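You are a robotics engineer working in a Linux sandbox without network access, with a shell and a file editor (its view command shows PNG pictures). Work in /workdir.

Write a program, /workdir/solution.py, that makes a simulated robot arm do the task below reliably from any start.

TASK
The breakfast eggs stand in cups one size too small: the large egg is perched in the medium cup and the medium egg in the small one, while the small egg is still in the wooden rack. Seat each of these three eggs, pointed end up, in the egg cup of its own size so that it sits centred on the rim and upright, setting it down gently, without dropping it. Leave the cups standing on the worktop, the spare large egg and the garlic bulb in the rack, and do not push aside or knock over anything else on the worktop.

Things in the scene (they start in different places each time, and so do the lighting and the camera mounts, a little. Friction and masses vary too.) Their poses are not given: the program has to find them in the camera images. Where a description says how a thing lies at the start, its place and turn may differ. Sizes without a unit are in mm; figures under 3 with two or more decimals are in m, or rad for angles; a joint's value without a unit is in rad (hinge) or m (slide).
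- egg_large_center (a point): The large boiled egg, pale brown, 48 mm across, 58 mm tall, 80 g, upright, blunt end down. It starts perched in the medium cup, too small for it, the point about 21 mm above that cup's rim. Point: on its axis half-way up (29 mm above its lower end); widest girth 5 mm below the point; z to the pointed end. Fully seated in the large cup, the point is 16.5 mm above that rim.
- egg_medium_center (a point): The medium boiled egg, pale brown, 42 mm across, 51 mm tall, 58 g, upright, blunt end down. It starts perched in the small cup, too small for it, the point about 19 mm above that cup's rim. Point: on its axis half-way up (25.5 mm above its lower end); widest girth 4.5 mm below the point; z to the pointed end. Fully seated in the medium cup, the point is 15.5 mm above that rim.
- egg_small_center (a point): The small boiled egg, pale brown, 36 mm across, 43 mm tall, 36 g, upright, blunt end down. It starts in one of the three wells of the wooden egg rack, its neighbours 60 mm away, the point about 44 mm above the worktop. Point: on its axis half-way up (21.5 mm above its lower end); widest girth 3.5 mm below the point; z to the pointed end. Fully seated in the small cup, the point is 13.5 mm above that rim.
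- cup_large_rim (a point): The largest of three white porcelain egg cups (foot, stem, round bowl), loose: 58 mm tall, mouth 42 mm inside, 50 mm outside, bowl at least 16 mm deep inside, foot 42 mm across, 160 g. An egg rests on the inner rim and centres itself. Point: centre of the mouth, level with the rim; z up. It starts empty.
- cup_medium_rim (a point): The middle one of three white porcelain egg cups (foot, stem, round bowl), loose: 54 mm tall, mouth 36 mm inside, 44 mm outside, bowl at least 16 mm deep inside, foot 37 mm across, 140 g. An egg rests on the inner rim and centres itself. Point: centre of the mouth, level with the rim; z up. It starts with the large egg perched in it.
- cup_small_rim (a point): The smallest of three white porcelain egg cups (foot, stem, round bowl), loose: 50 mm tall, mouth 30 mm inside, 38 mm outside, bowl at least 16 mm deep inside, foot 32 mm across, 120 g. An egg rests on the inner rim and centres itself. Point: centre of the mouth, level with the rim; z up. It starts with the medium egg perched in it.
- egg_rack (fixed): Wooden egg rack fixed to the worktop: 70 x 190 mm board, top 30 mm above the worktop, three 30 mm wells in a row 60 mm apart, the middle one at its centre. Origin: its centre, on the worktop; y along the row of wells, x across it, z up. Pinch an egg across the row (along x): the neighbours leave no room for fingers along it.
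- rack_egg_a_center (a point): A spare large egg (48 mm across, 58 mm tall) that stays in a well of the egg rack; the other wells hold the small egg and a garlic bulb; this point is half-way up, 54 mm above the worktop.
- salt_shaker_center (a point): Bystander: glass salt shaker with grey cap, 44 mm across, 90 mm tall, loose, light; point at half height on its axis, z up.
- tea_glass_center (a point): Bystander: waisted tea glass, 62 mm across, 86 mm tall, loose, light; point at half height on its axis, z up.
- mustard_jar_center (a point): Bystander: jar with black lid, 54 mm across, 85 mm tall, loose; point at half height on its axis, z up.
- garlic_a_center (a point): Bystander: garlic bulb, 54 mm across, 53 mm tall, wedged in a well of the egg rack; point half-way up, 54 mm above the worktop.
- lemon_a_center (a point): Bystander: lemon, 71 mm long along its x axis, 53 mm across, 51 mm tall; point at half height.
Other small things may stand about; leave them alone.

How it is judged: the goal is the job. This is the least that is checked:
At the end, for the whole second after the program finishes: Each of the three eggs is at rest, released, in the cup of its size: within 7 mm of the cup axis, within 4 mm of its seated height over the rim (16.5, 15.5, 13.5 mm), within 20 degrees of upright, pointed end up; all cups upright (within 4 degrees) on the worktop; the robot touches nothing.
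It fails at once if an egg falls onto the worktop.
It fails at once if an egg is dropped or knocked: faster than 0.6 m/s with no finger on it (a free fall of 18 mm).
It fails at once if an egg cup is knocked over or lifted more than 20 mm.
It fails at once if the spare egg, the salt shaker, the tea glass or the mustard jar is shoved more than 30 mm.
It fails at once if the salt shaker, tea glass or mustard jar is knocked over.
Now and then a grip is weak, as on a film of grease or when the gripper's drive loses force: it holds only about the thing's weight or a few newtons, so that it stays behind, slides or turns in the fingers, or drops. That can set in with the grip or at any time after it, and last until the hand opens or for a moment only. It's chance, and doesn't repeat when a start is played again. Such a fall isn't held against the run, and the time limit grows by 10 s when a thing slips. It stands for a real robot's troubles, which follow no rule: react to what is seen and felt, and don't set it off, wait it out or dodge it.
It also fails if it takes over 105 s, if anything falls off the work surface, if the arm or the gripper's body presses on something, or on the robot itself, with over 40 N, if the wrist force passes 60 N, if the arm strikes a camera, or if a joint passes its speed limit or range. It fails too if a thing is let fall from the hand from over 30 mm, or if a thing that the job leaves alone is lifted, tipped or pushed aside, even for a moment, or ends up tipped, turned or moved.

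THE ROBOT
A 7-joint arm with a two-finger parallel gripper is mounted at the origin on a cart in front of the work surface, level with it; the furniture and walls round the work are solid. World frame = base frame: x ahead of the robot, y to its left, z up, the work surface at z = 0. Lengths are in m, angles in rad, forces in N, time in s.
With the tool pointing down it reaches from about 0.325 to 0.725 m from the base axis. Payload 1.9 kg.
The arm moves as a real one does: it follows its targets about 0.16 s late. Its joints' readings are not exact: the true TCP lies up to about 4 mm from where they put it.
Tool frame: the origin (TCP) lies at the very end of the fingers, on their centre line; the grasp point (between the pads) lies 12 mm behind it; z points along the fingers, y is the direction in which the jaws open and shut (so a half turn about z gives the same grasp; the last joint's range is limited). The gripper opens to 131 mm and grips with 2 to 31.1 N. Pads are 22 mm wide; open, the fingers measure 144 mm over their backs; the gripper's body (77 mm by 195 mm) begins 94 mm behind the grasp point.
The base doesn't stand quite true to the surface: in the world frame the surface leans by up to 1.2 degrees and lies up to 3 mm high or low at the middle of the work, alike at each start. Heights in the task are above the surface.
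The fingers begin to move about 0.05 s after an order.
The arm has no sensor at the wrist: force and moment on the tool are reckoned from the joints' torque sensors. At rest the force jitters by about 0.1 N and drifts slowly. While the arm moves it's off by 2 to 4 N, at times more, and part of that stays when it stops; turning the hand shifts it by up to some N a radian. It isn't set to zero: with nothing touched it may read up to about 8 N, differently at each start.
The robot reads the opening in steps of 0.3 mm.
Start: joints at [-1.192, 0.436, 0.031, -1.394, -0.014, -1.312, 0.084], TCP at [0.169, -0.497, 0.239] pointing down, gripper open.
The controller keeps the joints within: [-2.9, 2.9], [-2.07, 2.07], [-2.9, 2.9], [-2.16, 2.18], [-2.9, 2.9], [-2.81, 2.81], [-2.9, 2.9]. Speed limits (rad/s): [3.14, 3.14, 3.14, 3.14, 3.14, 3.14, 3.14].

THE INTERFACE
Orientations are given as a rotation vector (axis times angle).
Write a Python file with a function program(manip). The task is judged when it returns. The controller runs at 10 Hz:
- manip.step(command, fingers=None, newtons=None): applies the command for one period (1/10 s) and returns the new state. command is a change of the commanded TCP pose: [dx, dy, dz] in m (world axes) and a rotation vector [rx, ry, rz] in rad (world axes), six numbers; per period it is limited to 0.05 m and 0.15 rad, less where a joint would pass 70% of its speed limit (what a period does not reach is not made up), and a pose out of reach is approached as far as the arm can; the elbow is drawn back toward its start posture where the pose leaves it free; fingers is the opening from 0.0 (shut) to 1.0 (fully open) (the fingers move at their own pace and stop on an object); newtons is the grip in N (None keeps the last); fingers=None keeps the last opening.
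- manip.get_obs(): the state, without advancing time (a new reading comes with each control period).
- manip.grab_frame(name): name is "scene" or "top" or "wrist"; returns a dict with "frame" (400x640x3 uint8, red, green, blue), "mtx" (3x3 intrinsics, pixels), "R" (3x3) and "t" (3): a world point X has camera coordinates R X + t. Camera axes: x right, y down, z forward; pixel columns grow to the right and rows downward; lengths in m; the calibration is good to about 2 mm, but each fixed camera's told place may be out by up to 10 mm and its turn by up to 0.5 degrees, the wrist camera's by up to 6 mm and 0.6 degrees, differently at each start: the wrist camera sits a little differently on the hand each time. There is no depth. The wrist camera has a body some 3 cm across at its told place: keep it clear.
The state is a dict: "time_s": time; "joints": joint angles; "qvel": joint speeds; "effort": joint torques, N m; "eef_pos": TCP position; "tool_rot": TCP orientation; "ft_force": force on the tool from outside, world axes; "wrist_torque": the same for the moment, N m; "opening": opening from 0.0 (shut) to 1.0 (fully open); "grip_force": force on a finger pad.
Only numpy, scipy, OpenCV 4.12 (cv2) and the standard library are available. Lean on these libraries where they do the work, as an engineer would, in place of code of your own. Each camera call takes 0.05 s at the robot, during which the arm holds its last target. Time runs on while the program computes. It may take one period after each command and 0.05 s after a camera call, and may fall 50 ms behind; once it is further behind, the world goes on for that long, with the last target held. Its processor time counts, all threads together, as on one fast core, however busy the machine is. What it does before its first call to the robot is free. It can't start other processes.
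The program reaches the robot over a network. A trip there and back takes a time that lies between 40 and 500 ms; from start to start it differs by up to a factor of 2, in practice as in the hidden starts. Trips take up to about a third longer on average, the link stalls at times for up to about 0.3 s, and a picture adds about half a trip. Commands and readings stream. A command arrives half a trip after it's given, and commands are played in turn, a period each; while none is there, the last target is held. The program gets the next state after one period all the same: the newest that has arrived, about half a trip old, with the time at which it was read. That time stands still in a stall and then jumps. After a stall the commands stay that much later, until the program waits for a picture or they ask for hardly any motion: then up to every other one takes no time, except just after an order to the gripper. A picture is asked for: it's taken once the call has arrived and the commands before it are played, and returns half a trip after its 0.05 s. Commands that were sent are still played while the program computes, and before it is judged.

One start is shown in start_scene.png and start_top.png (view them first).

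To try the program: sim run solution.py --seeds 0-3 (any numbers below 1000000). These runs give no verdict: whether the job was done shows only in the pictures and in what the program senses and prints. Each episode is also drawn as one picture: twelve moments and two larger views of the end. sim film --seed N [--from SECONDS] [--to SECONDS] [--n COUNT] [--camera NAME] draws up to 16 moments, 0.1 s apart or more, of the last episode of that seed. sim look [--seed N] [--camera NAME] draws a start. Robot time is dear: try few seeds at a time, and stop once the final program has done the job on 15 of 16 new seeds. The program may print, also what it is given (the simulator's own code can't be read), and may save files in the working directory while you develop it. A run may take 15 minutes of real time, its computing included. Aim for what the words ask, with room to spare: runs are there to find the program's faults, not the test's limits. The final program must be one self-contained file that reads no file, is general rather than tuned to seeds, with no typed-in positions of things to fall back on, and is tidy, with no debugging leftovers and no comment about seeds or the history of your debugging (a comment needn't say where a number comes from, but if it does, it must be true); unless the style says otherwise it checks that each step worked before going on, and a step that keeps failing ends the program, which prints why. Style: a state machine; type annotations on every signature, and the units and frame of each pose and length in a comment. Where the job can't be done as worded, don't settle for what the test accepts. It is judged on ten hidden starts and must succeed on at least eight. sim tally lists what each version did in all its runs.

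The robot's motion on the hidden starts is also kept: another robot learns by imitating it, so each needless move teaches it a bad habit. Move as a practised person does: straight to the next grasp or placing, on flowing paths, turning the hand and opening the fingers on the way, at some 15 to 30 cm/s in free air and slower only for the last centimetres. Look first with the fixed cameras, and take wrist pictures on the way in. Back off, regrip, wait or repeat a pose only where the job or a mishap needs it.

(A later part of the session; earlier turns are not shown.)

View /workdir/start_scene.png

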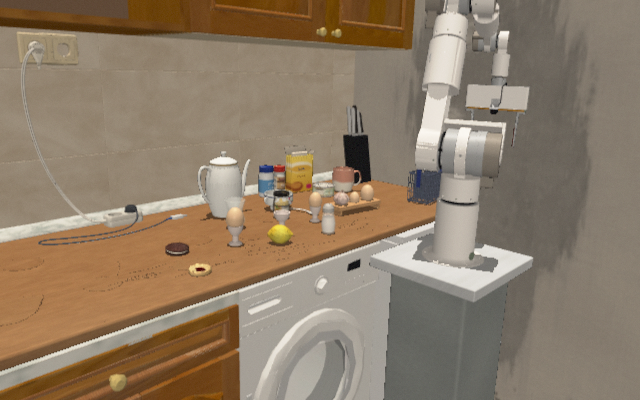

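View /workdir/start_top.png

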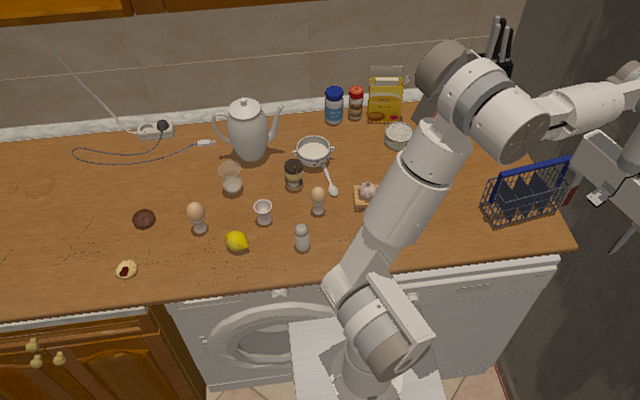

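```bash
cd /workdir; cat > solution.py <<'E'
"""Seat three boiled eggs, pointed end up, each in the egg cup of its own size.

Lengths are in m, angles in rad, forces in N and times in s; image quantities are in px.
"World" is the robot's base frame. "Tool" has its origin at the finger tips, z along the
fingers and y along the jaws. An egg's place is the centre of its widest girth; a cup's or
a bystander's place is the centre of its foot.
"""
from __future__ import annotations

from dataclasses import dataclass, field
from enum import Enum, auto
from itertools import product
from typing import Any, Callable

import cv2
import numpy as np
from scipy.optimize import least_squares, linear_sum_assignment
from scipy.spatial.transform import Rotation
from scipy.special import betainc

cv2.setNumThreads(1)

Array = np.ndarray
UP = np.array([0.0, 0.0, 1.0])  # unit vector, world

# ---------------------------------------------------------------- the things


@dataclass(frozen=True)
class Size:
    """An egg, half a ball topped by half an ellipsoid, and the cup made for it."""

    name: str
    radius: float  # m, egg: of the widest girth
    tip: float  # m, egg: from that girth to the pointed end
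    height: float  # m, cup: from the worktop to the rim
    mouth: float  # m, cup: inner radius of the rim
    rim: float  # m, cup: outer radius of the rim
    foot: float  # m, cup: radius of the foot


LARGE = Size("large", 0.024, 0.034, 0.058, 0.021, 0.025, 0.021)
MEDIUM = Size("medium", 0.021, 0.030, 0.054, 0.018, 0.022, 0.0185)
SMALL = Size("small", 0.018, 0.025, 0.050, 0.015, 0.019, 0.016)

RACK_TOP = 0.030  # m above the worktop
WELL_RADIUS = 0.015  # m
WELL_PITCH = 0.060  # m between neighbouring wells
FOOTPRINT = {  # m, radius seen from above
    "large": 0.025, "medium": 0.024, "small": 0.021,
    "salt": 0.022, "glass": 0.031, "jar": 0.027, "lemon": 0.036,
}


def seat_height(egg: Size, cup: Size) -> float:
    """Height (m above the worktop) of the girth of an egg resting in a cup."""
    return cup.height + float(np.sqrt(egg.radius**2 - cup.mouth**2))


def well_height(egg: Size) -> float:
    """Height (m above the worktop) of the girth of an egg resting in the rack."""
    return RACK_TOP + float(np.sqrt(egg.radius**2 - WELL_RADIUS**2))


@dataclass
class EggPose:
    """An egg's pose; its user says in which frame."""

    centre: Array  # m, centre of the widest girth
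    axis: Array  # unit vector toward the pointed end


class Failure(Exception):
    """The job cannot go on; the message says why."""


# ---------------------------------------------------------------- geometry


def unit(vectors: Array) -> Array:
    """The vectors along the last axis, scaled to length 1."""
    return vectors / np.linalg.norm(vectors, axis=-1, keepdims=True)


def angle_between(a: Array, b: Array) -> float:
    """Angle (rad) between two unit vectors of one frame."""
    return float(np.arccos(np.clip(a @ b, -1.0, 1.0)))


def circle(count: int) -> Array:
    """Points spread evenly round the unit circle in the x-y plane."""
    angles = np.arange(count) * 2 * np.pi / count
    return np.c_[np.cos(angles), np.sin(angles), np.zeros(count)]


def pointing_down(yaw: float) -> Rotation:
    """Tool orientation (world): fingers straight down, tool x at `yaw` (rad) from world x."""
    return Rotation.from_euler("xz", [np.pi, yaw])


@dataclass
class Pose:
    """A frame given in its parent frame."""

    pos: Array  # m
    rot: Rotation

    def outward(self, points: Array) -> Array:
        """Points (m) of this frame, in the parent frame."""
        return self.rot.apply(points) + self.pos

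    def inward(self, points: Array) -> Array:
        """Points (m) of the parent frame, in this frame."""
        return self.rot.inv().apply(points - self.pos)


@dataclass
class View:
    """A picture with the camera that took it, in the world or the tool frame."""

    image: Array  # float32 RGB
    intrinsics: Array  # px
    axes: Array  # columns: the camera's x, y and z axes
    eye: Array  # m, the camera's place

    def project(self, points: Array) -> Array:
        """Pixels (column, row) of points (m, the view's frame)."""
        rays = (points - self.eye) @ (self.axes @ self.intrinsics.T)
        return rays[..., :2] / rays[..., 2:]

    def on_plane(self, pixel: Array, z: float) -> Array:
        """The point (m, the view's frame) at height z that is seen at a pixel."""
        ray = self.axes @ np.linalg.solve(self.intrinsics, np.r_[pixel, 1.0])
        return self.eye + ray * (z - self.eye[2]) / ray[2]

    def carried(self, pose: Pose) -> View:
        """This view in the parent frame of `pose`, which is the view's present frame."""
        return View(self.image, self.intrinsics, pose.rot.as_matrix() @ self.axes, pose.outward(self.eye))


# ---------------------------------------------------------------- finding things by their shapes

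# A look is a list of turned parts, painted in order: a profile of (height, radius) in m
# above the worktop, and its shade (paleness: wood 0, porcelain 1; darkness: 0 to 1).
Look = list[tuple[list[tuple[float, float]], tuple[float, float]]]
PORCELAIN, SHELL = (1.0, 0.0), (0.45, 0.0)


def cup_look(cup: Size) -> Look:
    """An empty egg cup."""
    return [([(0.0, cup.foot), (0.003, cup.foot), (0.009, 0.008), (cup.height - 0.030, 0.008),
              (cup.height - 0.018, 0.75 * cup.rim), (cup.height, cup.rim)], PORCELAIN)]


def egg_look(egg: Size, girth: float) -> Look:
    """An upright egg with its girth at a height (m above the worktop)."""
    slope = np.linspace(-0.7, np.pi / 2, 9)
    heights = girth + np.sin(slope) * np.where(slope > 0, egg.tip, egg.radius)
    return [(list(zip(heights, egg.radius * np.cos(slope))), SHELL)]


WORKTOP_LOOKS: dict[str, Look] = {
    "large": cup_look(LARGE),
    "medium": cup_look(MEDIUM) + egg_look(LARGE, seat_height(LARGE, MEDIUM)),
    "small": cup_look(SMALL) + egg_look(MEDIUM, seat_height(MEDIUM, SMALL)),
    "salt": [([(0.0, 0.019), (0.030, 0.022), (0.065, 0.016), (0.078, 0.017), (0.090, 0.008)], (0.95, 0.0))],
    "glass": [([(0.020, 0.028), (0.052, 0.022), (0.086, 0.031)], (0.47, 0.0)),
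              ([(0.0, 0.020), (0.020, 0.027)], (0.82, 0.0))],
    "jar": [([(0.0, 0.026), (0.065, 0.027)], (0.3, 0.0)), ([(0.072, 0.025), (0.085, 0.025)], (0.7, 1.0))],
    "lemon": [([(0.005, 0.015), (0.025, 0.030), (0.045, 0.018)], (-0.5, 0.0))],
}
RACK_LOOKS: dict[str, Look] = {
    "small": egg_look(SMALL, well_height(SMALL)),
    "spare": egg_look(LARGE, well_height(LARGE)),
    "garlic": [([(0.036, 0.020), (0.048, 0.027), (0.062, 0.020), (0.078, 0.004)], (0.7, 0.0))],
}
ANCHOR = 0.045  # m above the worktop: the point of a look's axis that a match gives


def reach_region(view: View) -> Array:
    """Mask of the pixels that show the worktop in and a little beyond the arm's reach."""
    bearing = np.linspace(-1.0, 1.0, 12)
    far_side = 0.78 * np.c_[np.cos(bearing), np.sin(bearing), np.zeros(12)]  # m, world
    near_side = far_side[[-1, 0]] * [0, 1, 0] + [0.29, 0, 0]  # m, world
    corners = view.project(np.vstack([far_side, near_side]) + ANCHOR * UP)
    return polygon_mask(view, corners)


def polygon_mask(view: View, corners: Array) -> Array:
    """Mask of the convex hull of some pixels."""
    mask = np.zeros(view.image.shape[:2], np.uint8)
    cv2.fillConvexPoly(mask, cv2.convexHull(np.rint(corners).astype(np.int32)), 1)
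    return mask > 0


def disc(size: int) -> Array:
    """A round structuring element, `size` px across."""
    return cv2.getStructuringElement(cv2.MORPH_ELLIPSE, (size, size))


def shades(view: View) -> Array:
    """Paleness and darkness of each pixel. Paleness rests on blue / red, which shadows leave alone."""
    red = view.image[..., 0] + 2
    ratio = (view.image[..., 2] + 2) / red
    worktop = reach_region(view) & (ratio < 0.6)
    if not worktop.any():
        raise Failure("the worktop is not in the picture")
    wood = np.median(ratio[worktop][::7])
    whites = ratio[(ratio > 0.72) & (red > 100)]
    white = np.median(whites[::7]) if whites.size > 5000 else 0.9
    pale = np.clip((ratio - wood) / (white - wood), -0.5, 1.0)
    dark = np.clip((0.75 - red / np.median(red[worktop][::7])) / 0.3, 0.0, 1.0) * (pale > 0.2)
    return cv2.GaussianBlur(np.dstack([pale, dark]).astype(np.float32), (0, 0), 0.7)


def draw_look(view: View, look: Look, base: Array, ground: float) -> tuple[Array, Array, Array]:
    """Template, mask and anchor pixel of a look standing at `base` (m, world) on paleness `ground`."""
    anchor = view.project(base + ANCHOR * UP)
    ring = circle(16)
    parts = [view.project(base + np.array([z * UP + r * ring for z, r in profile])) - anchor
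             for profile, _ in look]
    points = np.vstack(parts).reshape(-1, 2)
    margin = int(max(2, np.ptp(points[:, 0]) / 12))
    corner = np.floor(points.min(0)).astype(int) - margin - 1
    width, height = np.ceil(points.max(0)).astype(int) + margin + 2 - corner
    fine = np.full((4 * height, 4 * width, 3), (ground, 0, 0), np.float32)
    for rings, (_, shade) in zip(parts, look):
        rings = np.rint((rings - corner) * 4 + 1.5).astype(np.int32)
        for i in range(len(rings) - 1):
            cv2.fillConvexPoly(fine, cv2.convexHull(rings[i:i + 2].reshape(-1, 2)), (*shade, 1.0))
    drawn = cv2.resize(fine, (width, height), interpolation=cv2.INTER_AREA)
    mask = cv2.dilate((drawn[..., 2] > 0.4).astype(np.uint8), disc(2 * margin + 1))
    channels = 2 if drawn[..., 1].any() else 1
    return np.atleast_3d(cv2.GaussianBlur(drawn[..., :channels], (0, 0), 0.8)), mask, -corner


def misfit_map(view: View, shade: Array, look: Look, region: Array, ground: float = 0.0, tile: int = 64) -> Array:
    """How badly a look fits with its anchor at each pixel of a region: 0 is perfect, 1 like bare wood."""
    misfit = np.full(region.shape, 9.0, np.float32)
    left, top, width, height = cv2.boundingRect(region.astype(np.uint8))
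    for y, x in product(range(top, top + height, tile), range(left, left + width, tile)):
        part = region[y:min(y + tile, top + height), x:min(x + tile, left + width)]
        if not part.any():
            continue
        rows, columns = part.shape
        base = view.on_plane(np.array([x + columns / 2, y + rows / 2]), ANCHOR) - ANCHOR * UP
        template, mask, anchor = draw_look(view, look, base, ground)
        ys = np.arange(rows + template.shape[0] - 1) + y - anchor[1]
        xs = np.arange(columns + template.shape[1] - 1) + x - anchor[0]
        window = shade.take(ys, 0, mode="clip").take(xs, 1, mode="clip")[..., :template.shape[2]]
        errors = cv2.matchTemplate(window, template, cv2.TM_SQDIFF, mask=mask)
        misfit[y:y + rows, x:x + columns] = np.where(part, errors / np.sum(template[mask > 0] ** 2), 9.0)
    return misfit


def dips(misfit: Array, limit: float) -> Array:
    """Pixels (column, row) of a misfit map's local minima below a limit."""
    lowest = cv2.erode(misfit, np.ones((15, 15), np.uint8))
    return np.argwhere((misfit < limit) & (misfit == lowest))[:, ::-1]


def open_region(view: View, shade: Array) -> Array:
    """Mask of the worktop in reach, without big pale things such as the arm itself."""
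    big = cv2.morphologyEx((shade[..., 0] > 0.6).astype(np.uint8), cv2.MORPH_OPEN, disc(25))
    return reach_region(view) & (big == 0)


def find_standing_things(view: View) -> dict[str, Array]:
    """Places (m, world) of the cups as they start and of the bystanders, in a top view."""
    shade = shades(view)
    region = open_region(view, shade)
    maps = [misfit_map(view, shade, look, region) for look in WORKTOP_LOOKS.values()]
    sites = dips(np.min(maps, axis=0), 0.7)
    near = [cv2.erode(misfit, np.ones((11, 11), np.uint8))[sites[:, 1], sites[:, 0]] for misfit in maps]
    places = {}
    for kind, site in zip(*linear_sum_assignment(np.log(np.array(near) + 0.01))):
        if near[kind][site] < 0.7:
            x, y = np.maximum(sites[site] - 5, 0)
            best = cv2.minMaxLoc(maps[kind][y:y + 11, x:x + 11])[2]
            places[list(WORKTOP_LOOKS)[kind]] = view.on_plane(np.add(best, (x, y)), ANCHOR) - ANCHOR * UP
    return places


def find_rack(view: View) -> tuple[Array, Array] | None:
    """The small egg's well and the middle of the other two (m, world, on the worktop), in a top view."""
    shade = shades(view)
    region = open_region(view, shade)
    found = []
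    for look in RACK_LOOKS.values():
        misfit = misfit_map(view, shade, look, region, ground=0.12, tile=128)
        pixels = sorted(dips(misfit, 0.25), key=lambda pixel: misfit[pixel[1], pixel[0]])[:8]
        found.append([(misfit[y, x], view.on_plane(np.array([x, y]), ANCHOR) - ANCHOR * UP) for x, y in pixels])
    rows = []
    for triple in product(*found):
        small, spare, garlic = (place for _, place in triple)
        gaps = np.sort(np.linalg.norm([small - spare, spare - garlic, garlic - small], axis=1))
        if np.abs(gaps - np.array([1, 1, 2]) * WELL_PITCH).max() < 0.008:
            rows.append((sum(misfit for misfit, _ in triple), small, spare, garlic))
    if not rows:
        return None
    return min(rows, key=lambda row: row[0])[1:]


def spot_egg(view: View, egg: Size, guess: Array, within: float) -> Array:
    """Rough place (m, world) of an egg that is `within` (m) sideways of a guess, in a wrist view."""
    region = polygon_mask(view, view.project(guess + within * circle(12)))
    if not region.any():
        return guess
    misfit = misfit_map(view, shades(view), egg_look(egg, ANCHOR), region, tile=640)
    return view.on_plane(np.array(cv2.minMaxLoc(misfit)[2]), guess[2])


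# ---------------------------------------------------------------- measuring things by their outlines

Outline = tuple[Array, Array]  # pixels, and their outward unit normals in the picture
PAD_TINT = np.array([0.38, 0.33])  # green / red and blue / red
# The red face of a finger pad as the wrist camera sees it; m, tool frame, y from the open gap's edge.
PAD_END, PAD_ROOT, PAD_HALF_WIDTH, PAD_FACE, PAD_BACK = -0.0045, -0.0652, 0.0095, -0.0003, 0.0026
FINGER_HALF_WIDTH, FINGER_THICKNESS, FINGER_LENGTH = 0.011, 0.0065, 0.106  # m, along tool x, y and z
EDGE_NOISE = 0.4  # px
EDGE_BIAS = 0.12  # px, how far all edges of an outline may lie out or in together


def tint(colours: Array) -> Array:
    """Green / red and blue / red of RGB colours."""
    return (colours[..., 1:] + 2) / (colours[..., :1] + 2)


def tint_inside(view: View, pixels: Array) -> Array:
    """The usual tint at some pixels."""
    colours = cv2.remap(view.image, pixels[None].astype(np.float32), None, cv2.INTER_LINEAR)
    return np.median(tint(colours[0]), axis=0)


def find_edges(view: View, outline: Outline, own_tint: Array, reach: float) -> tuple[Array, Array]:
    """Pixels where a tint ends, up to `reach` (px) along an outline's normals, and which of them are clear."""
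    points, normals = outline
    along = np.arange(-reach - 3, reach + 3.1, 0.5)
    grid = (points[:, None] + along[:, None] * normals[:, None]).astype(np.float32)
    profiles = cv2.remap(view.image, grid, None, cv2.INTER_LINEAR, borderMode=cv2.BORDER_REPLICATE)
    smooth = cv2.blur(profiles, (3, 1))
    inner, outer = smooth[:, 1:-9], smooth[:, 9:-1]
    score = (np.minimum(np.linalg.norm(tint(outer) - own_tint, axis=-1), 0.3)
             - np.linalg.norm(tint(inner) - own_tint, axis=-1)
             + 0.1 * np.linalg.norm(tint(inner) - tint(outer), axis=-1))
    ray, at = np.arange(len(points)), score.argmax(1)
    clear = score[ray, at] > 0.04
    for _ in range(2):
        # Unmix the colours across the edge: the inner colour's shares add up to the edge's place.
        pure = np.stack([inner[ray, at], outer[ray, at]], 1).astype(float) + 2
        mixed = profiles[ray[:, None], at[:, None] + np.arange(1, 10)].astype(float) + 2
        amounts = np.linalg.solve(pure @ pure.transpose(0, 2, 1) + 1e-3 * np.eye(2), pure @ mixed.transpose(0, 2, 1))
        shares = np.clip(amounts[:, 0] / np.maximum(amounts.sum(1), 0.05), -0.3, 1.3)
        offsets = along[at + 1] - 0.25 + 0.5 * shares.sum(1)
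        at = np.clip(np.rint((offsets - along[5]) * 2).astype(int), 0, score.shape[1] - 1)
    edges = points + offsets[:, None] * normals
    return edges, clear & np.all((edges > 3) & (edges < np.array(view.image.shape[1::-1]) - 4), axis=1)


def fit_outline(view: View, model: Callable[[Array], Outline], spread: Array, own_tint: Array,
                reaches: tuple[float, ...], visible: Callable[[Array], Array] | None = None,
                start: Array | None = None) -> tuple[Array, float]:
    """Fit a model's parameters, each expected to be 0 within its `spread`, to the edges of a tint.

    Returns them with the share of the visible outline that lies on an edge.
    """
    scaled = np.r_[np.zeros(len(spread)) if start is None else start / spread, 0.0]
    share = 0.0
    for reach in reaches:
        begin = scaled.copy()
        points, normals = model(begin[:-1] * spread)
        shown = np.ones(len(points), bool) if visible is None else visible(begin[:-1] * spread)
        edges, clear = find_edges(view, (points, normals), own_tint, reach)
        used = clear & shown
        if used.sum() < 12:
            return scaled[:-1] * spread, 0.0
        nudged = [model((begin[:-1] + 0.01 * step) * spread)[0] for step in np.eye(len(spread))]
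        slopes = np.c_[np.sum((np.array(nudged) - points) * normals, axis=-1).T / 0.01,
                       np.full(len(points), EDGE_BIAS)][used]
        gaps = np.sum((edges - points) * normals, axis=1)[used]
        noise = max(EDGE_NOISE, reach / 7)

        def residuals(values: Array) -> Array:
            errors = (gaps - slopes @ (values - begin)) / noise
            return np.r_[np.sign(errors) * np.sqrt(np.log1p(errors**2)), values]

        scaled = least_squares(residuals, begin, method="lm", ftol=1e-4, max_nfev=150).x
        share = np.sum(np.abs(gaps - slopes @ (scaled - begin)) < 0.8) / shown.sum()
    return scaled[:-1] * spread, float(share)


def remounted(view: View, error: Array) -> View:
    """A view in the tool frame with its camera shifted (m, tool) and turned (rad, camera axes)."""
    return View(view.image, view.intrinsics, view.axes @ cv2.Rodrigues(error[3:])[0], view.eye + error[:3])


def measure_mount(view: View, gap: float) -> Array | None:
    """The wrist camera's mounting error, from the pads of fingers `gap` (m) apart; view in the tool frame."""
    points, tangents = [], []
    for side in (-1, 1):
        face, back, x = side * (gap / 2 + PAD_FACE), side * (gap / 2 + PAD_BACK), PAD_HALF_WIDTH
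        for first, last, count in (((x, back, PAD_END), (x, back, PAD_ROOT), 30),
                                   ((x, back, PAD_ROOT), (-x, back, PAD_ROOT), 14),
                                   ((-x, face, PAD_ROOT), (-x, face, PAD_END), 30),
                                   ((-x, face, PAD_END), (x, face, PAD_END), 10)):
            points.append(np.linspace(first, last, count + 4)[2:-2])
            tangents.append(np.tile(side * np.subtract(last, first), (count, 1)))
    points, tangents = np.vstack(points), np.vstack(tangents)

    def model(error: Array) -> Outline:
        camera = remounted(view, error)
        pixels = camera.project(points)
        return pixels, unit(camera.project(points + 0.01 * tangents) - pixels)[:, ::-1] * [1, -1]

    error, share = fit_outline(view, model, np.repeat([0.003, 0.003], 3), PAD_TINT, (22, 12, 5, 3))
    return error if share > 0.5 else None


def egg_outline(view: View, egg: Size, pose: EggPose) -> Outline:
    """The silhouette of an egg whose pose is in the view's frame."""
    distance = np.linalg.norm(pose.centre - view.eye)
    sight = (pose.centre - view.eye) / distance
    across = unit(view.axes[:, 0] - (view.axes[:, 0] @ sight) * sight)
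    normals = around = circle(96)[:, :2] @ [across, np.cross(sight, across)]
    for _ in range(3):
        stretch = (egg.tip**2 - egg.radius**2) * np.maximum(normals @ pose.axis, 0)
        touch = egg.radius**2 * normals + stretch[:, None] * pose.axis
        extent = np.sqrt(np.sum(touch * normals, axis=1, keepdims=True))
        normals = around * np.sqrt(1 - (extent / distance) ** 2) - extent / distance * sight
    return view.project(pose.centre + touch / extent), unit(normals @ view.axes[:, :2])


def measure_egg(view: View, egg: Size, guess: EggPose, spread: Array, lean: float,
                start: Array | None = None) -> tuple[EggPose, float]:
    """An egg's pose and the share of its outline seen, all in the view's frame.

    The guess is good to `spread` (m, by axis) and `lean` (rad); the search begins at `start` (m).
    """
    square = np.linalg.svd(guess.axis[None])[2][1:]
    begin = guess.centre if start is None else start

    def pose(change: Array) -> EggPose:
        return EggPose(guess.centre + change[:3], cv2.Rodrigues(change[3:] @ square)[0] @ guess.axis)

    pixels = egg_outline(view, egg, EggPose(begin, guess.axis))[0]
    own_tint = tint_inside(view, 0.6 * pixels + 0.4 * pixels.mean(0))
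    change, share = fit_outline(view, lambda change: egg_outline(view, egg, pose(change)), np.r_[spread, lean, lean],
                                own_tint, (14, 7, 3, 3), start=np.r_[begin - guess.centre, 0, 0])
    return pose(change), share


def measure_cup(view: View, cup: Size, guess: Array, spread: Array, hidden: Array) -> tuple[Array, float]:
    """An empty cup's place (m, world), guessed to `spread` (m, by axis), and the share of its outline seen."""
    ring = circle(96)
    rings = np.array([(cup.rim - 0.0002) * ring + cup.height * UP, (cup.foot - 0.0002) * ring + 0.002 * UP])

    def model(shift: Array) -> Outline:
        pixels = view.project(guess + shift + rings)
        tangents = unit(np.roll(pixels, -1, 1) - np.roll(pixels, 1, 1))
        return pixels.reshape(-1, 2), tangents.reshape(-1, 2)[:, ::-1] * [-1, 1]

    def visible(shift: Array) -> Array:
        rim, foot = view.project(guess + shift + rings).astype(np.float32)
        outside = [cv2.pointPolygonTest(other, tuple(pixel), True) < -1.0
                   for own, other in ((rim, foot), (foot, rim)) for pixel in own]
        x, y = np.clip(np.vstack([rim, foot]).astype(int), 0, np.array(hidden.shape[::-1]) - 1).T
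        return np.array(outside) & ~hidden[y, x]

    shift, share = fit_outline(view, model, spread, np.array([0.97, 0.88]), (20, 9, 4, 3), visible)
    return guess + shift, share


def hand_mask(view: View, egg: Size, held: EggPose) -> Array:
    """Mask of the pixels that the fingers and the egg between them hide; all in the tool frame."""
    mask = polygon_mask(view, egg_outline(view, egg, held)[0])
    for side in (-1, 1):
        corners = product((-FINGER_HALF_WIDTH, FINGER_HALF_WIDTH),
                          side * (egg.radius + np.array([0, FINGER_THICKNESS])), (0, -FINGER_LENGTH))
        mask |= polygon_mask(view, view.project(np.array(list(corners))))
    return cv2.dilate(mask.astype(np.uint8), disc(7)) > 0


# ---------------------------------------------------------------- the arm

PERIOD = 0.1  # s
FULL_GAP = 0.131  # m between the open pads
SPEED = 0.27  # m/s in free air
TURN_SPEED = 1.25  # rad/s
INNER_REACH = 0.36  # m from the base axis; paths keep outside it
# The wrist camera's told pose in the tool frame is read from the first picture.


def eased(steps: int, rise: float = 3.0, fall: float = 3.0) -> Array:
    """Progress from 0 to 1 after each step of a smooth move; a greater `fall` ends it more slowly."""
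    return betainc(rise, fall, np.arange(1, steps + 1) / steps)


def cruising(seconds: float) -> Array:
    """Progress after each step of a move that would take `seconds` (s) at its top speed."""
    speeds = np.convolve(np.ones(int(np.ceil(seconds / PERIOD + 1e-6))), np.hanning(7)[1:-1])
    return np.cumsum(speeds) / speeds.sum()


def blend(start: Pose, moves: list[tuple[int, Array, Array]]) -> list[Pose]:
    """TCP poses (world) of overlapping moves: (first step, shifts in m, turns in rad), a row a step."""
    steps = max(first + len(shifts) for first, shifts, _ in moves)
    total = np.zeros((steps, 6))
    for first, shifts, turns in moves:
        rows = np.c_[shifts, turns]
        total[first:] += np.pad(rows, ((0, steps - first - len(rows)), (0, 0)), mode="edge")
    return [Pose(start.pos + row[:3], Rotation.from_rotvec(row[3:]) * start.rot) for row in total]


def turn_between(start: Pose, goal: Pose) -> Array:
    """Rotation vector (rad, world) from one TCP pose to another."""
    return (goal.rot * start.rot.inv()).as_rotvec()


def path_over(start: Pose, goal: Pose) -> list[Pose]:
    """TCP poses (world) that rise to the goal's height if need be and sweep across to it."""
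    rise = max(goal.pos[2] - start.pos[2], 0.0)  # m
    shift, turn = goal.pos - start.pos - rise * UP, turn_between(start, goal)
    up = eased(int(3.5 + 40 * rise))[:, None]
    on = cruising(max(np.linalg.norm(shift) / SPEED, np.linalg.norm(turn) / TURN_SPEED))[:, None]
    flat = (start.pos + on * shift) * [1, 1, 0]
    bow = max(min(INNER_REACH, *np.linalg.norm(flat[[0, -1]], axis=1)) - np.linalg.norm(flat, axis=1).min(), 0.0)
    shifts = np.c_[on * shift[:2], on**3 * shift[2]] + 4 * on * (1 - on) * bow * unit(flat)
    return blend(start, [(0, up * rise * UP, 0 * up * UP),
                         (int(np.argmax((1 - up) * rise < 0.035)), shifts, on * turn)])


def path_down(start: Pose, goal: Pose, steps: int) -> list[Pose]:
    """TCP poses (world) that line up over the goal early and come down on it ever more slowly."""
    shift, turn = goal.pos - start.pos, turn_between(start, goal)
    sideways = shift * [1, 1, 0]
    lining_up = int(3 + np.linalg.norm(sideways) / 0.012 + np.linalg.norm(turn) / 0.08)
    over, down = eased(lining_up, 2, 2)[:, None], eased(steps, 2, 4)[:, None]
    return blend(start, [(0, over * sideways, over * turn), (lining_up - 3, down * shift * UP, 0 * down * UP)])


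class Arm:
    """The robot, with the TCP pose it was last sent to."""

    def __init__(self, manip: Any) -> None:
        self.manip = manip
        self.state = manip.get_obs()
        self.target = self.pose()  # world
        self.mount: Pose | None = None  # the wrist camera as told, tool frame
        self.mount_error = np.zeros(6)  # m in the tool frame, rad about the camera's axes
        self.idle = 0  # periods for which the target has stood still

    def pose(self) -> Pose:
        """The TCP pose as read (world)."""
        return Pose(np.array(self.state["eef_pos"]), Rotation.from_rotvec(self.state["tool_rot"]))

    def gap(self) -> float:
        """The distance (m) between the pads, as read."""
        return self.state["opening"] * FULL_GAP

    def force(self) -> Array:
        """The force on the tool (N, world), with its drifting offset."""
        return np.array(self.state["ft_force"])

    def step(self, pose: Pose | None = None, gap: float | None = None, grip: float | None = None) -> None:
        """Spend one period going to a TCP pose (world), a finger gap (m) and a grip (N); None keeps each."""
        pose = pose or self.target
        command = np.r_[pose.pos - self.target.pos, turn_between(self.target, pose)]
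        self.state = self.manip.step(command, None if gap is None else gap / FULL_GAP, grip)
        self.target = pose

    def follow(self, path: list[Pose], alarm: Callable[[], bool] = lambda: False,
               gap: float | None = None) -> bool:
        """Run along TCP poses (world), setting the gap (m) on the way; False if the alarm cut it short."""
        for i, pose in enumerate(path):
            self.step(pose, gap if i == len(path) // 2 else None)
            if alarm():
                return False
        return True

    def wait_for(self, condition: Callable[[], bool], seconds: float) -> bool:
        """Hold still until a condition is met, for `seconds` (s) at most."""
        for _ in range(round(seconds / PERIOD)):
            if condition():
                return True
            self.step()
        return condition()

    def at_rest(self) -> bool:
        """Whether the joints are read as all but still."""
        return bool(np.abs(self.state["qvel"]).max() < 0.015)

    def take_pose_as_target(self) -> None:
        """Let the arm come to rest and take up whatever it has not followed of the commands."""
        if self.wait_for(self.at_rest, 1.5):
            self.target = self.pose()

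    def look(self, camera: str) -> View:
        """A picture with its camera's told pose (world)."""
        shot = self.manip.grab_frame(camera)
        self.state = self.manip.get_obs()
        axes = np.array(shot["R"]).T
        return View(shot["frame"].astype(np.float32), np.array(shot["mtx"]), axes, -axes @ shot["t"])

    def calibrate_wrist_camera(self) -> bool:
        """With the arm still and the fingers open, find how the wrist camera sits on the hand."""
        view, tool = self.look("wrist"), self.pose()
        self.mount = Pose(tool.inward(view.eye), tool.rot.inv() * Rotation.from_matrix(view.axes))
        error = measure_mount(View(view.image, view.intrinsics, self.mount.rot.as_matrix(), self.mount.pos), self.gap())
        if error is not None:
            self.mount_error = error
        return error is not None

    def look_from_wrist(self) -> tuple[View, Pose]:
        """A wrist picture in the tool frame, and the TCP pose (world) at which it was taken."""
        view = self.look("wrist")
        rot = Rotation.from_matrix(view.axes) * self.mount.rot.inv()
        told = View(view.image, view.intrinsics, self.mount.rot.as_matrix(), self.mount.pos)
        return remounted(told, self.mount_error), Pose(view.eye - rot.apply(self.mount.pos), rot)


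# ---------------------------------------------------------------- the job

HOVER = 0.145  # m, world z of the TCP: a carried egg clears everything that stands about
GRASP_DEPTH = 0.007  # m from the finger tips back to the egg's girth
JAW_PLAY = 0.008  # m between each open pad and the egg
GRIP = 12.0  # N
BUMP = 10.0  # N, a change of force that means contact even while the arm moves
ROOM = 0.022  # m beside the fingers that is room enough
YAW_RANGE = 2.2  # rad the hand may turn either way from facing out from the base
TRIES = 4  # times a state may be entered for one egg


class State(Enum):
    SURVEY = auto()
    REACH = auto()
    GRASP = auto()
    CARRY = auto()
    SET_DOWN = auto()
    RELEASE = auto()
    LEAVE = auto()
    DONE = auto()


class Job:
    """The state machine: each state's method does its step, checks it and names the next state."""

    def __init__(self, manip: Any) -> None:
        self.arm = Arm(manip)
        self.todo = [LARGE, MEDIUM, SMALL]  # each egg frees the cup for the next
        self.things: dict[str, Array] = {}  # m, world: cups and bystanders
        self.eggs: dict[Size, EggPose] = {}  # world
        self.source: dict[Size, str] = {LARGE: "medium", MEDIUM: "small"}  # the cup each egg stands in
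        self.measured: set[str] = set()  # the cups that the wrist camera has placed
        self.top_error = np.zeros(3)  # m, world: to be added to what the top camera gives
        self.row: Array | None = None  # unit vector along the rack, world
        self.held = EggPose(np.zeros(3), -UP)  # tool frame
        self.held_gap = 0.0  # m
        self.entered: dict[tuple[State, int], int] = {}

    @property
    def egg(self) -> Size:
        """The egg being moved."""
        return self.todo[0]

    def run(self) -> None:
        steps = {State.SURVEY: self.survey, State.REACH: self.reach, State.GRASP: self.grasp,
                 State.CARRY: self.carry, State.SET_DOWN: self.set_down, State.RELEASE: self.release,
                 State.LEAVE: self.leave}
        state = State.SURVEY
        while state is not State.DONE:
            key = (state, len(self.todo))
            self.entered[key] = self.entered.get(key, 0) + 1
            if self.entered[key] > TRIES:
                raise Failure(f"{state.name} keeps failing")
            state = steps[state]()

    def report(self, message: str) -> None:
        print(f"{self.arm.state['time_s']:5.1f} s: {message}")

    def survey(self) -> State:
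        top = self.arm.look("top")
        if not self.arm.calibrate_wrist_camera():
            self.report("the finger pads are not clear in the wrist picture")
            return State.SURVEY
        self.things = find_standing_things(top)
        if not all(size.name in self.things for size in self.todo):
            self.report("the three cups are not all to be seen")
            return State.SURVEY
        for egg, cup in ((LARGE, MEDIUM), (MEDIUM, SMALL)):
            self.eggs[egg] = EggPose(self.things[cup.name] + seat_height(egg, cup) * UP, UP)
        return State.REACH

    def look_for_rack(self) -> None:
        if self.row is None:
            found = find_rack(self.arm.look("top"))
            self.report(f"rack {found}")
            if found is not None:
                self.eggs[SMALL] = EggPose(found[0] + self.top_error + well_height(SMALL) * UP, UP)
                self.row = np.linalg.svd(found - np.mean(found, axis=0))[2][0]

    def choose_yaw(self, place: Array, along: Array | None = None) -> float:
        bearing = np.arctan2(place[1], place[0])
        now = self.arm.target.rot.apply([1.0, 0.0, 0.0])
        if along is None:
            yaws = bearing + np.linspace(-YAW_RANGE, YAW_RANGE, 89)
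        else:
            yaws = np.arctan2(along[1], along[0]) + np.pi * np.arange(-2, 3)
            yaws = yaws[np.abs(yaws - bearing) < YAW_RANGE]
        others = [(p - place, FOOTPRINT[name]) for name, p in self.things.items()
                  if np.linalg.norm((p - place)[:2]) > 0.03]
        half = np.array([FINGER_HALF_WIDTH, self.egg.radius + JAW_PLAY + FINGER_THICKNESS])
        costs = []
        for yaw in yaws:
            room = min(np.linalg.norm(np.maximum(np.abs(pointing_down(yaw).inv().apply(p)[:2]) - half, 0)) - radius
                       for p, radius in others)
            costs.append(200 * max(ROOM - room, 0) + abs(yaw - np.arctan2(now[1], now[0])) + 0.8 * (yaw - bearing) ** 2)
        return float(yaws[np.argmin(costs)])

    def reach(self) -> State:
        egg, arm = self.egg, self.arm
        if egg not in self.eggs:
            raise Failure("the small egg is not to be seen in the rack")
        guess = self.eggs[egg]
        yaw = self.choose_yaw(guess.centre, self.row if egg is SMALL else None)
        arm.follow(path_over(arm.target, Pose(np.r_[guess.centre[:2], HOVER], pointing_down(yaw))),
                   gap=2 * (egg.radius + JAW_PLAY))
        view, tool = arm.look_from_wrist()
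        view = view.carried(tool)
        start = spot_egg(view, egg, guess.centre, 0.035)
        seen, share = measure_egg(view, egg, guess, np.array([0.02, 0.02, 0.004]), 0.05, start)
        self.report(f"egg {egg.name} {seen} {share:.2f} moved {seen.centre - guess.centre}")
        if share < 0.5:
            return State.REACH
        if not self.measured:
            self.top_error = seen.centre - guess.centre
            self.things = {name: place + self.top_error for name, place in self.things.items()}
            self.eggs = {size: EggPose(pose.centre + self.top_error, pose.axis) for size, pose in self.eggs.items()}
        elif egg in self.source:
            self.things[self.source[egg]] += seen.centre - guess.centre
        self.measured.add(self.source.get(egg, ""))
        self.eggs[egg] = seen
        arm.take_pose_as_target()
        self.goal = Pose(seen.centre - GRASP_DEPTH * UP, pointing_down(yaw))
        return State.GRASP

    def grasp(self) -> State:
        egg, arm = self.egg, self.arm
        free = arm.force()
        if not arm.follow(path_down(arm.target, self.goal, 9), lambda: np.linalg.norm(arm.force() - free) > BUMP):
            raise Failure("bump")
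        arm.step(gap=0.0, grip=GRIP)
        self.look_for_rack()
        firm = arm.wait_for(lambda: arm.state["grip_force"] > 0.8 * GRIP, 1.2)
        self.report(f"grip {firm} {arm.gap():.4f} {arm.state['grip_force']:.1f}")
        self.held_gap = arm.gap()
        self.held = EggPose(-GRASP_DEPTH * UP, -UP)
        return State.CARRY

    def carry(self) -> State:
        egg, arm = self.egg, self.arm
        cup = self.things[egg.name]
        rot = pointing_down(self.choose_yaw(cup))
        arm.follow(path_over(arm.target, Pose(np.r_[cup[:2], HOVER], rot)))
        view, tool = arm.look_from_wrist()
        self.held, share = measure_egg(view, egg, self.held, np.array([0.004, 0.001, 0.004]), 0.2)
        self.report(f"held {self.held} {share:.2f} gap {arm.gap():.4f}")
        if share < 0.5 or arm.gap() < 2 * egg.radius - 0.004:
            raise Failure("lost")
        spread = np.full(3, 0.002) if egg.name in self.measured else np.array([0.01, 0.01, 0.003])
        seen, share = measure_cup(view.carried(tool), egg, cup, spread, hand_mask(view, egg, self.held))
        self.report(f"cup {seen} {share:.2f} moved {seen - cup}")
        if share < 0.5:
            raise Failure("cup")
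        self.things[egg.name] = seen
        self.goal = Pose(seen + seat_height(egg, egg) * UP - rot.apply(self.held.centre), rot)
        return State.SET_DOWN

    def set_down(self) -> State:
        arm = self.arm
        free = arm.force()
        arm.follow(path_down(arm.target, self.goal, 11), lambda: np.linalg.norm(arm.force() - free) > BUMP)
        arm.wait_for(arm.at_rest, 1.0)
        self.report(f"down {arm.pose().pos - self.goal.pos} {arm.force() - free}")
        return State.RELEASE

    def release(self) -> State:
        egg, arm = self.egg, self.arm
        arm.step(gap=2 * (egg.radius + JAW_PLAY))
        self.look_for_rack()
        arm.wait_for(lambda: arm.gap() > 2 * egg.radius + JAW_PLAY, 1.0)
        view, tool = arm.look_from_wrist()
        seat = EggPose(self.things[egg.name] + seat_height(egg, egg) * UP, UP)
        seen, share = measure_egg(view.carried(tool), egg, seat, np.full(3, 0.003), 0.2)
        self.report(f"seated {seen.centre - seat.centre} {np.degrees(angle_between(seen.axis, UP)):.1f} {seen.axis} {share:.2f}")
        self.todo.pop(0)
        return State.REACH if self.todo else State.LEAVE

    def leave(self) -> State:
        arm = self.arm
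        arm.follow(path_over(arm.target, Pose(np.r_[arm.target.pos[:2], HOVER], arm.target.rot)))
        return State.DONE


def program(manip: Any) -> None:
    """Do the job, or print why it could not be done."""
    try:
        Job(manip).run()
    except Failure as failure:
        print(f"Stopped: {failure}")
E
cat > dev/wrap.py <<'E'

import pickle as _pk, time as _tm, traceback as _tb, hashlib as _h
np.set_printoptions(precision=4,suppress=True,linewidth=200)
class _Rec:
    def __init__(s,m): s.m=m; s.log=[]; s.fr=[]; s.cmd=np.zeros(6)
    def get_obs(s): return s.m.get_obs()
    def step(s,c,f=None,n=None):
        o=s.m.step(c,f,n); s.log.append((o,np.array(c),f,n)); return o
    def grab_frame(s,n):
        f=s.m.grab_frame(n); s.fr.append(dict(f,name=n,obs=s.m.get_obs(),k=len(s.log))); return f
_program=program
def program(manip):
    r=_Rec(manip)
    try: _program(r)
    except Exception: print(_tb.format_exc())
    finally:
        fn='/workdir/data/r_%d.pkl'%(_tm.time()*10%1e7); print('LOG',fn)
        _pk.dump((r.log,r.fr),open(fn,'wb'))
E
cat > dev/go.sh <<'E'
#!/bin/bash
cd /workdir; cat solution.py $2 dev/wrap.py > dev/cur.py; sim run dev/cur.py --seeds $1 | tee -a dev/runs.txt
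E
chmod +x dev/go.sh
cat > dev/t_off.py <<'E'
import sys,pickle,glob,time; sys.path.insert(0,'.')
from solution import *
np.set_printoptions(precision=4,suppress=True,linewidth=200)
def V(f): return View(f['frame'].astype('f4'),f['mtx'],f['R'].T,-f['R'].T@f['t'])
MP=Pose(np.array([0.07113,0.01452,-0.1789]),Rotation.from_rotvec([-0.1895,-0.1902,1.5622]))
if __name__=='__main__':
  for fn in sorted(glob.glob('data/p1*')):
    fr=pickle.load(open(fn,'rb'))[1]
    t=time.process_time(); print(find_standing_things(V(fr[0])),time.process_time()-t)
    t=time.process_time(); print(find_rack(V(fr[0])),find_rack(V(fr[10])),(time.process_time()-t)/2)
    for i in (2,3,5,7,9):
        t=time.process_time(); m=measure_mount(View(fr[i]['frame'].astype('f4'),fr[i]['mtx'],MP.rot.as_matrix(),MP.pos),fr[i]['obs']['opening']*.131); print(m*[1e3,1e3,1e3,57,57,57],time.process_time()-t)
    v=V(fr[7]); g=find_standing_things(V(fr[0]))['medium']+.07*UP
    t=time.process_time(); s=spot_egg(v,LARGE,g,.035); t1=time.process_time();print(g,s,measure_egg(v,LARGE,EggPose(g,UP),np.array([.02,.02,.004]),.05,s),t1-t,time.process_time()-t1)
    v=V(fr[12]); g=find_standing_things(V(fr[0]))['large']+s-g
    t=time.process_time();print(g,measure_cup(v,LARGE,g,np.array([.01,.01,.003]),np.zeros((400,640),bool)),time.process_time()-t)
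E
OMP_NUM_THREADS=1 python3 dev/t_off.py
```

```text
{'large': array([ 0.485 ,  0.1769, -0.    ]), 'medium': array([ 0.5012,  0.0942, -0.    ]), 'small': array([ 0.4977,  0.4218, -0.    ]), 'salt': array([ 0.3908,  0.1377, -0.    ]), 'glass': array([ 0.5239,  0.2835, -0.    ]), 'jar': array([ 0.5812,  0.1671, -0.    ]), 'lemon': array([ 0.3362,  0.3088, -0.    ])} 0.285108083
None (array([ 0.4564, -0.3002, -0.    ]), array([ 0.4347, -0.2466, -0.    ]), array([ 0.4145, -0.1892, -0.    ])) 0.058532738500000014
[1.183  3.5701 0.976  0.1435 0.1458 0.0333] 0.016410017
[1.1282 3.6573 0.9573 0.104  0.1451 0.1513] 0.016147699000000015
[0.9414 3.4869 0.7734 0.2034 0.216  0.1733] 0.014192547000000055
[ 1.2157  3.377   0.8689  0.1479  0.1793 -0.1482] 0.013019541000000023
[ 1.4489  3.4514  0.9735  0.0481  0.1775 -0.0668] 0.014396256000000052
[0.5012 0.0942 0.07  ] [0.5158 0.0883 0.07  ] (EggPose(centre=array([0.515 , 0.0904, 0.0688]), axis=array([0.0374, 0.0112, 0.9992])), 1.0) 0.010117498000000058 0.012479750999999872
[ 0.4996  0.171  -0.    ] (array([0.4908, 0.1702, 0.0019]), 0.618421052631579) 0.014500616999999938
{'large': array([ 0.4252,  0.3716, -0.    ]), 'medium': array([ 0.5001,  0.2242, -0.    ]), 'small': array([ 0.489 ,  0.0519, -0.    ]), 'salt': array([ 0.5416,  0.157 , -0.    ]), 'glass': array([ 0.5569,  0.2927, -0.    ]), 'jar': array([ 0.3832,  0.1516, -0.    ]), 'lemon': array([ 0.448 ,  0.2946, -0.    ])} 0.28528010000000004
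None (array([ 0.3956, -0.2484, -0.    ]), array([ 0.405 , -0.1905, -0.    ]), array([ 0.4182, -0.1306, -0.    ])) 0.06010530799999991
[ 3.4965 -1.0993 -0.6813 -0.0499 -0.0124 -0.3027] 0.01557916700000006
[ 3.4181 -1.1741 -0.7293 -0.0014 -0.0184 -0.3754] 0.01416934999999997
[ 3.2998 -1.0492 -0.7815  0.0364 -0.0484 -0.3519] 0.01485905200000004
[ 3.2587 -1.1818 -0.9046  0.0726  0.0007 -0.4387] 0.013610430999999812
[ 3.4914 -1.2007 -0.7235 -0.0237 -0.0165 -0.5187] 0.014943284999999973
[0.5001 0.2242 0.07  ] [0.4885 0.229  0.07  ] (EggPose(centre=array([0.4891, 0.227 , 0.0676]), axis=array([-0.0125, -0.0088,  0.9999])), 0.9270833333333334) 0.011194421999999982 0.011356769999999905
[ 0.4136  0.3764 -0.    ] (array([ 0.4133,  0.3704, -0.0017]), 0.9801980198019802) 0.014448534000000013
```

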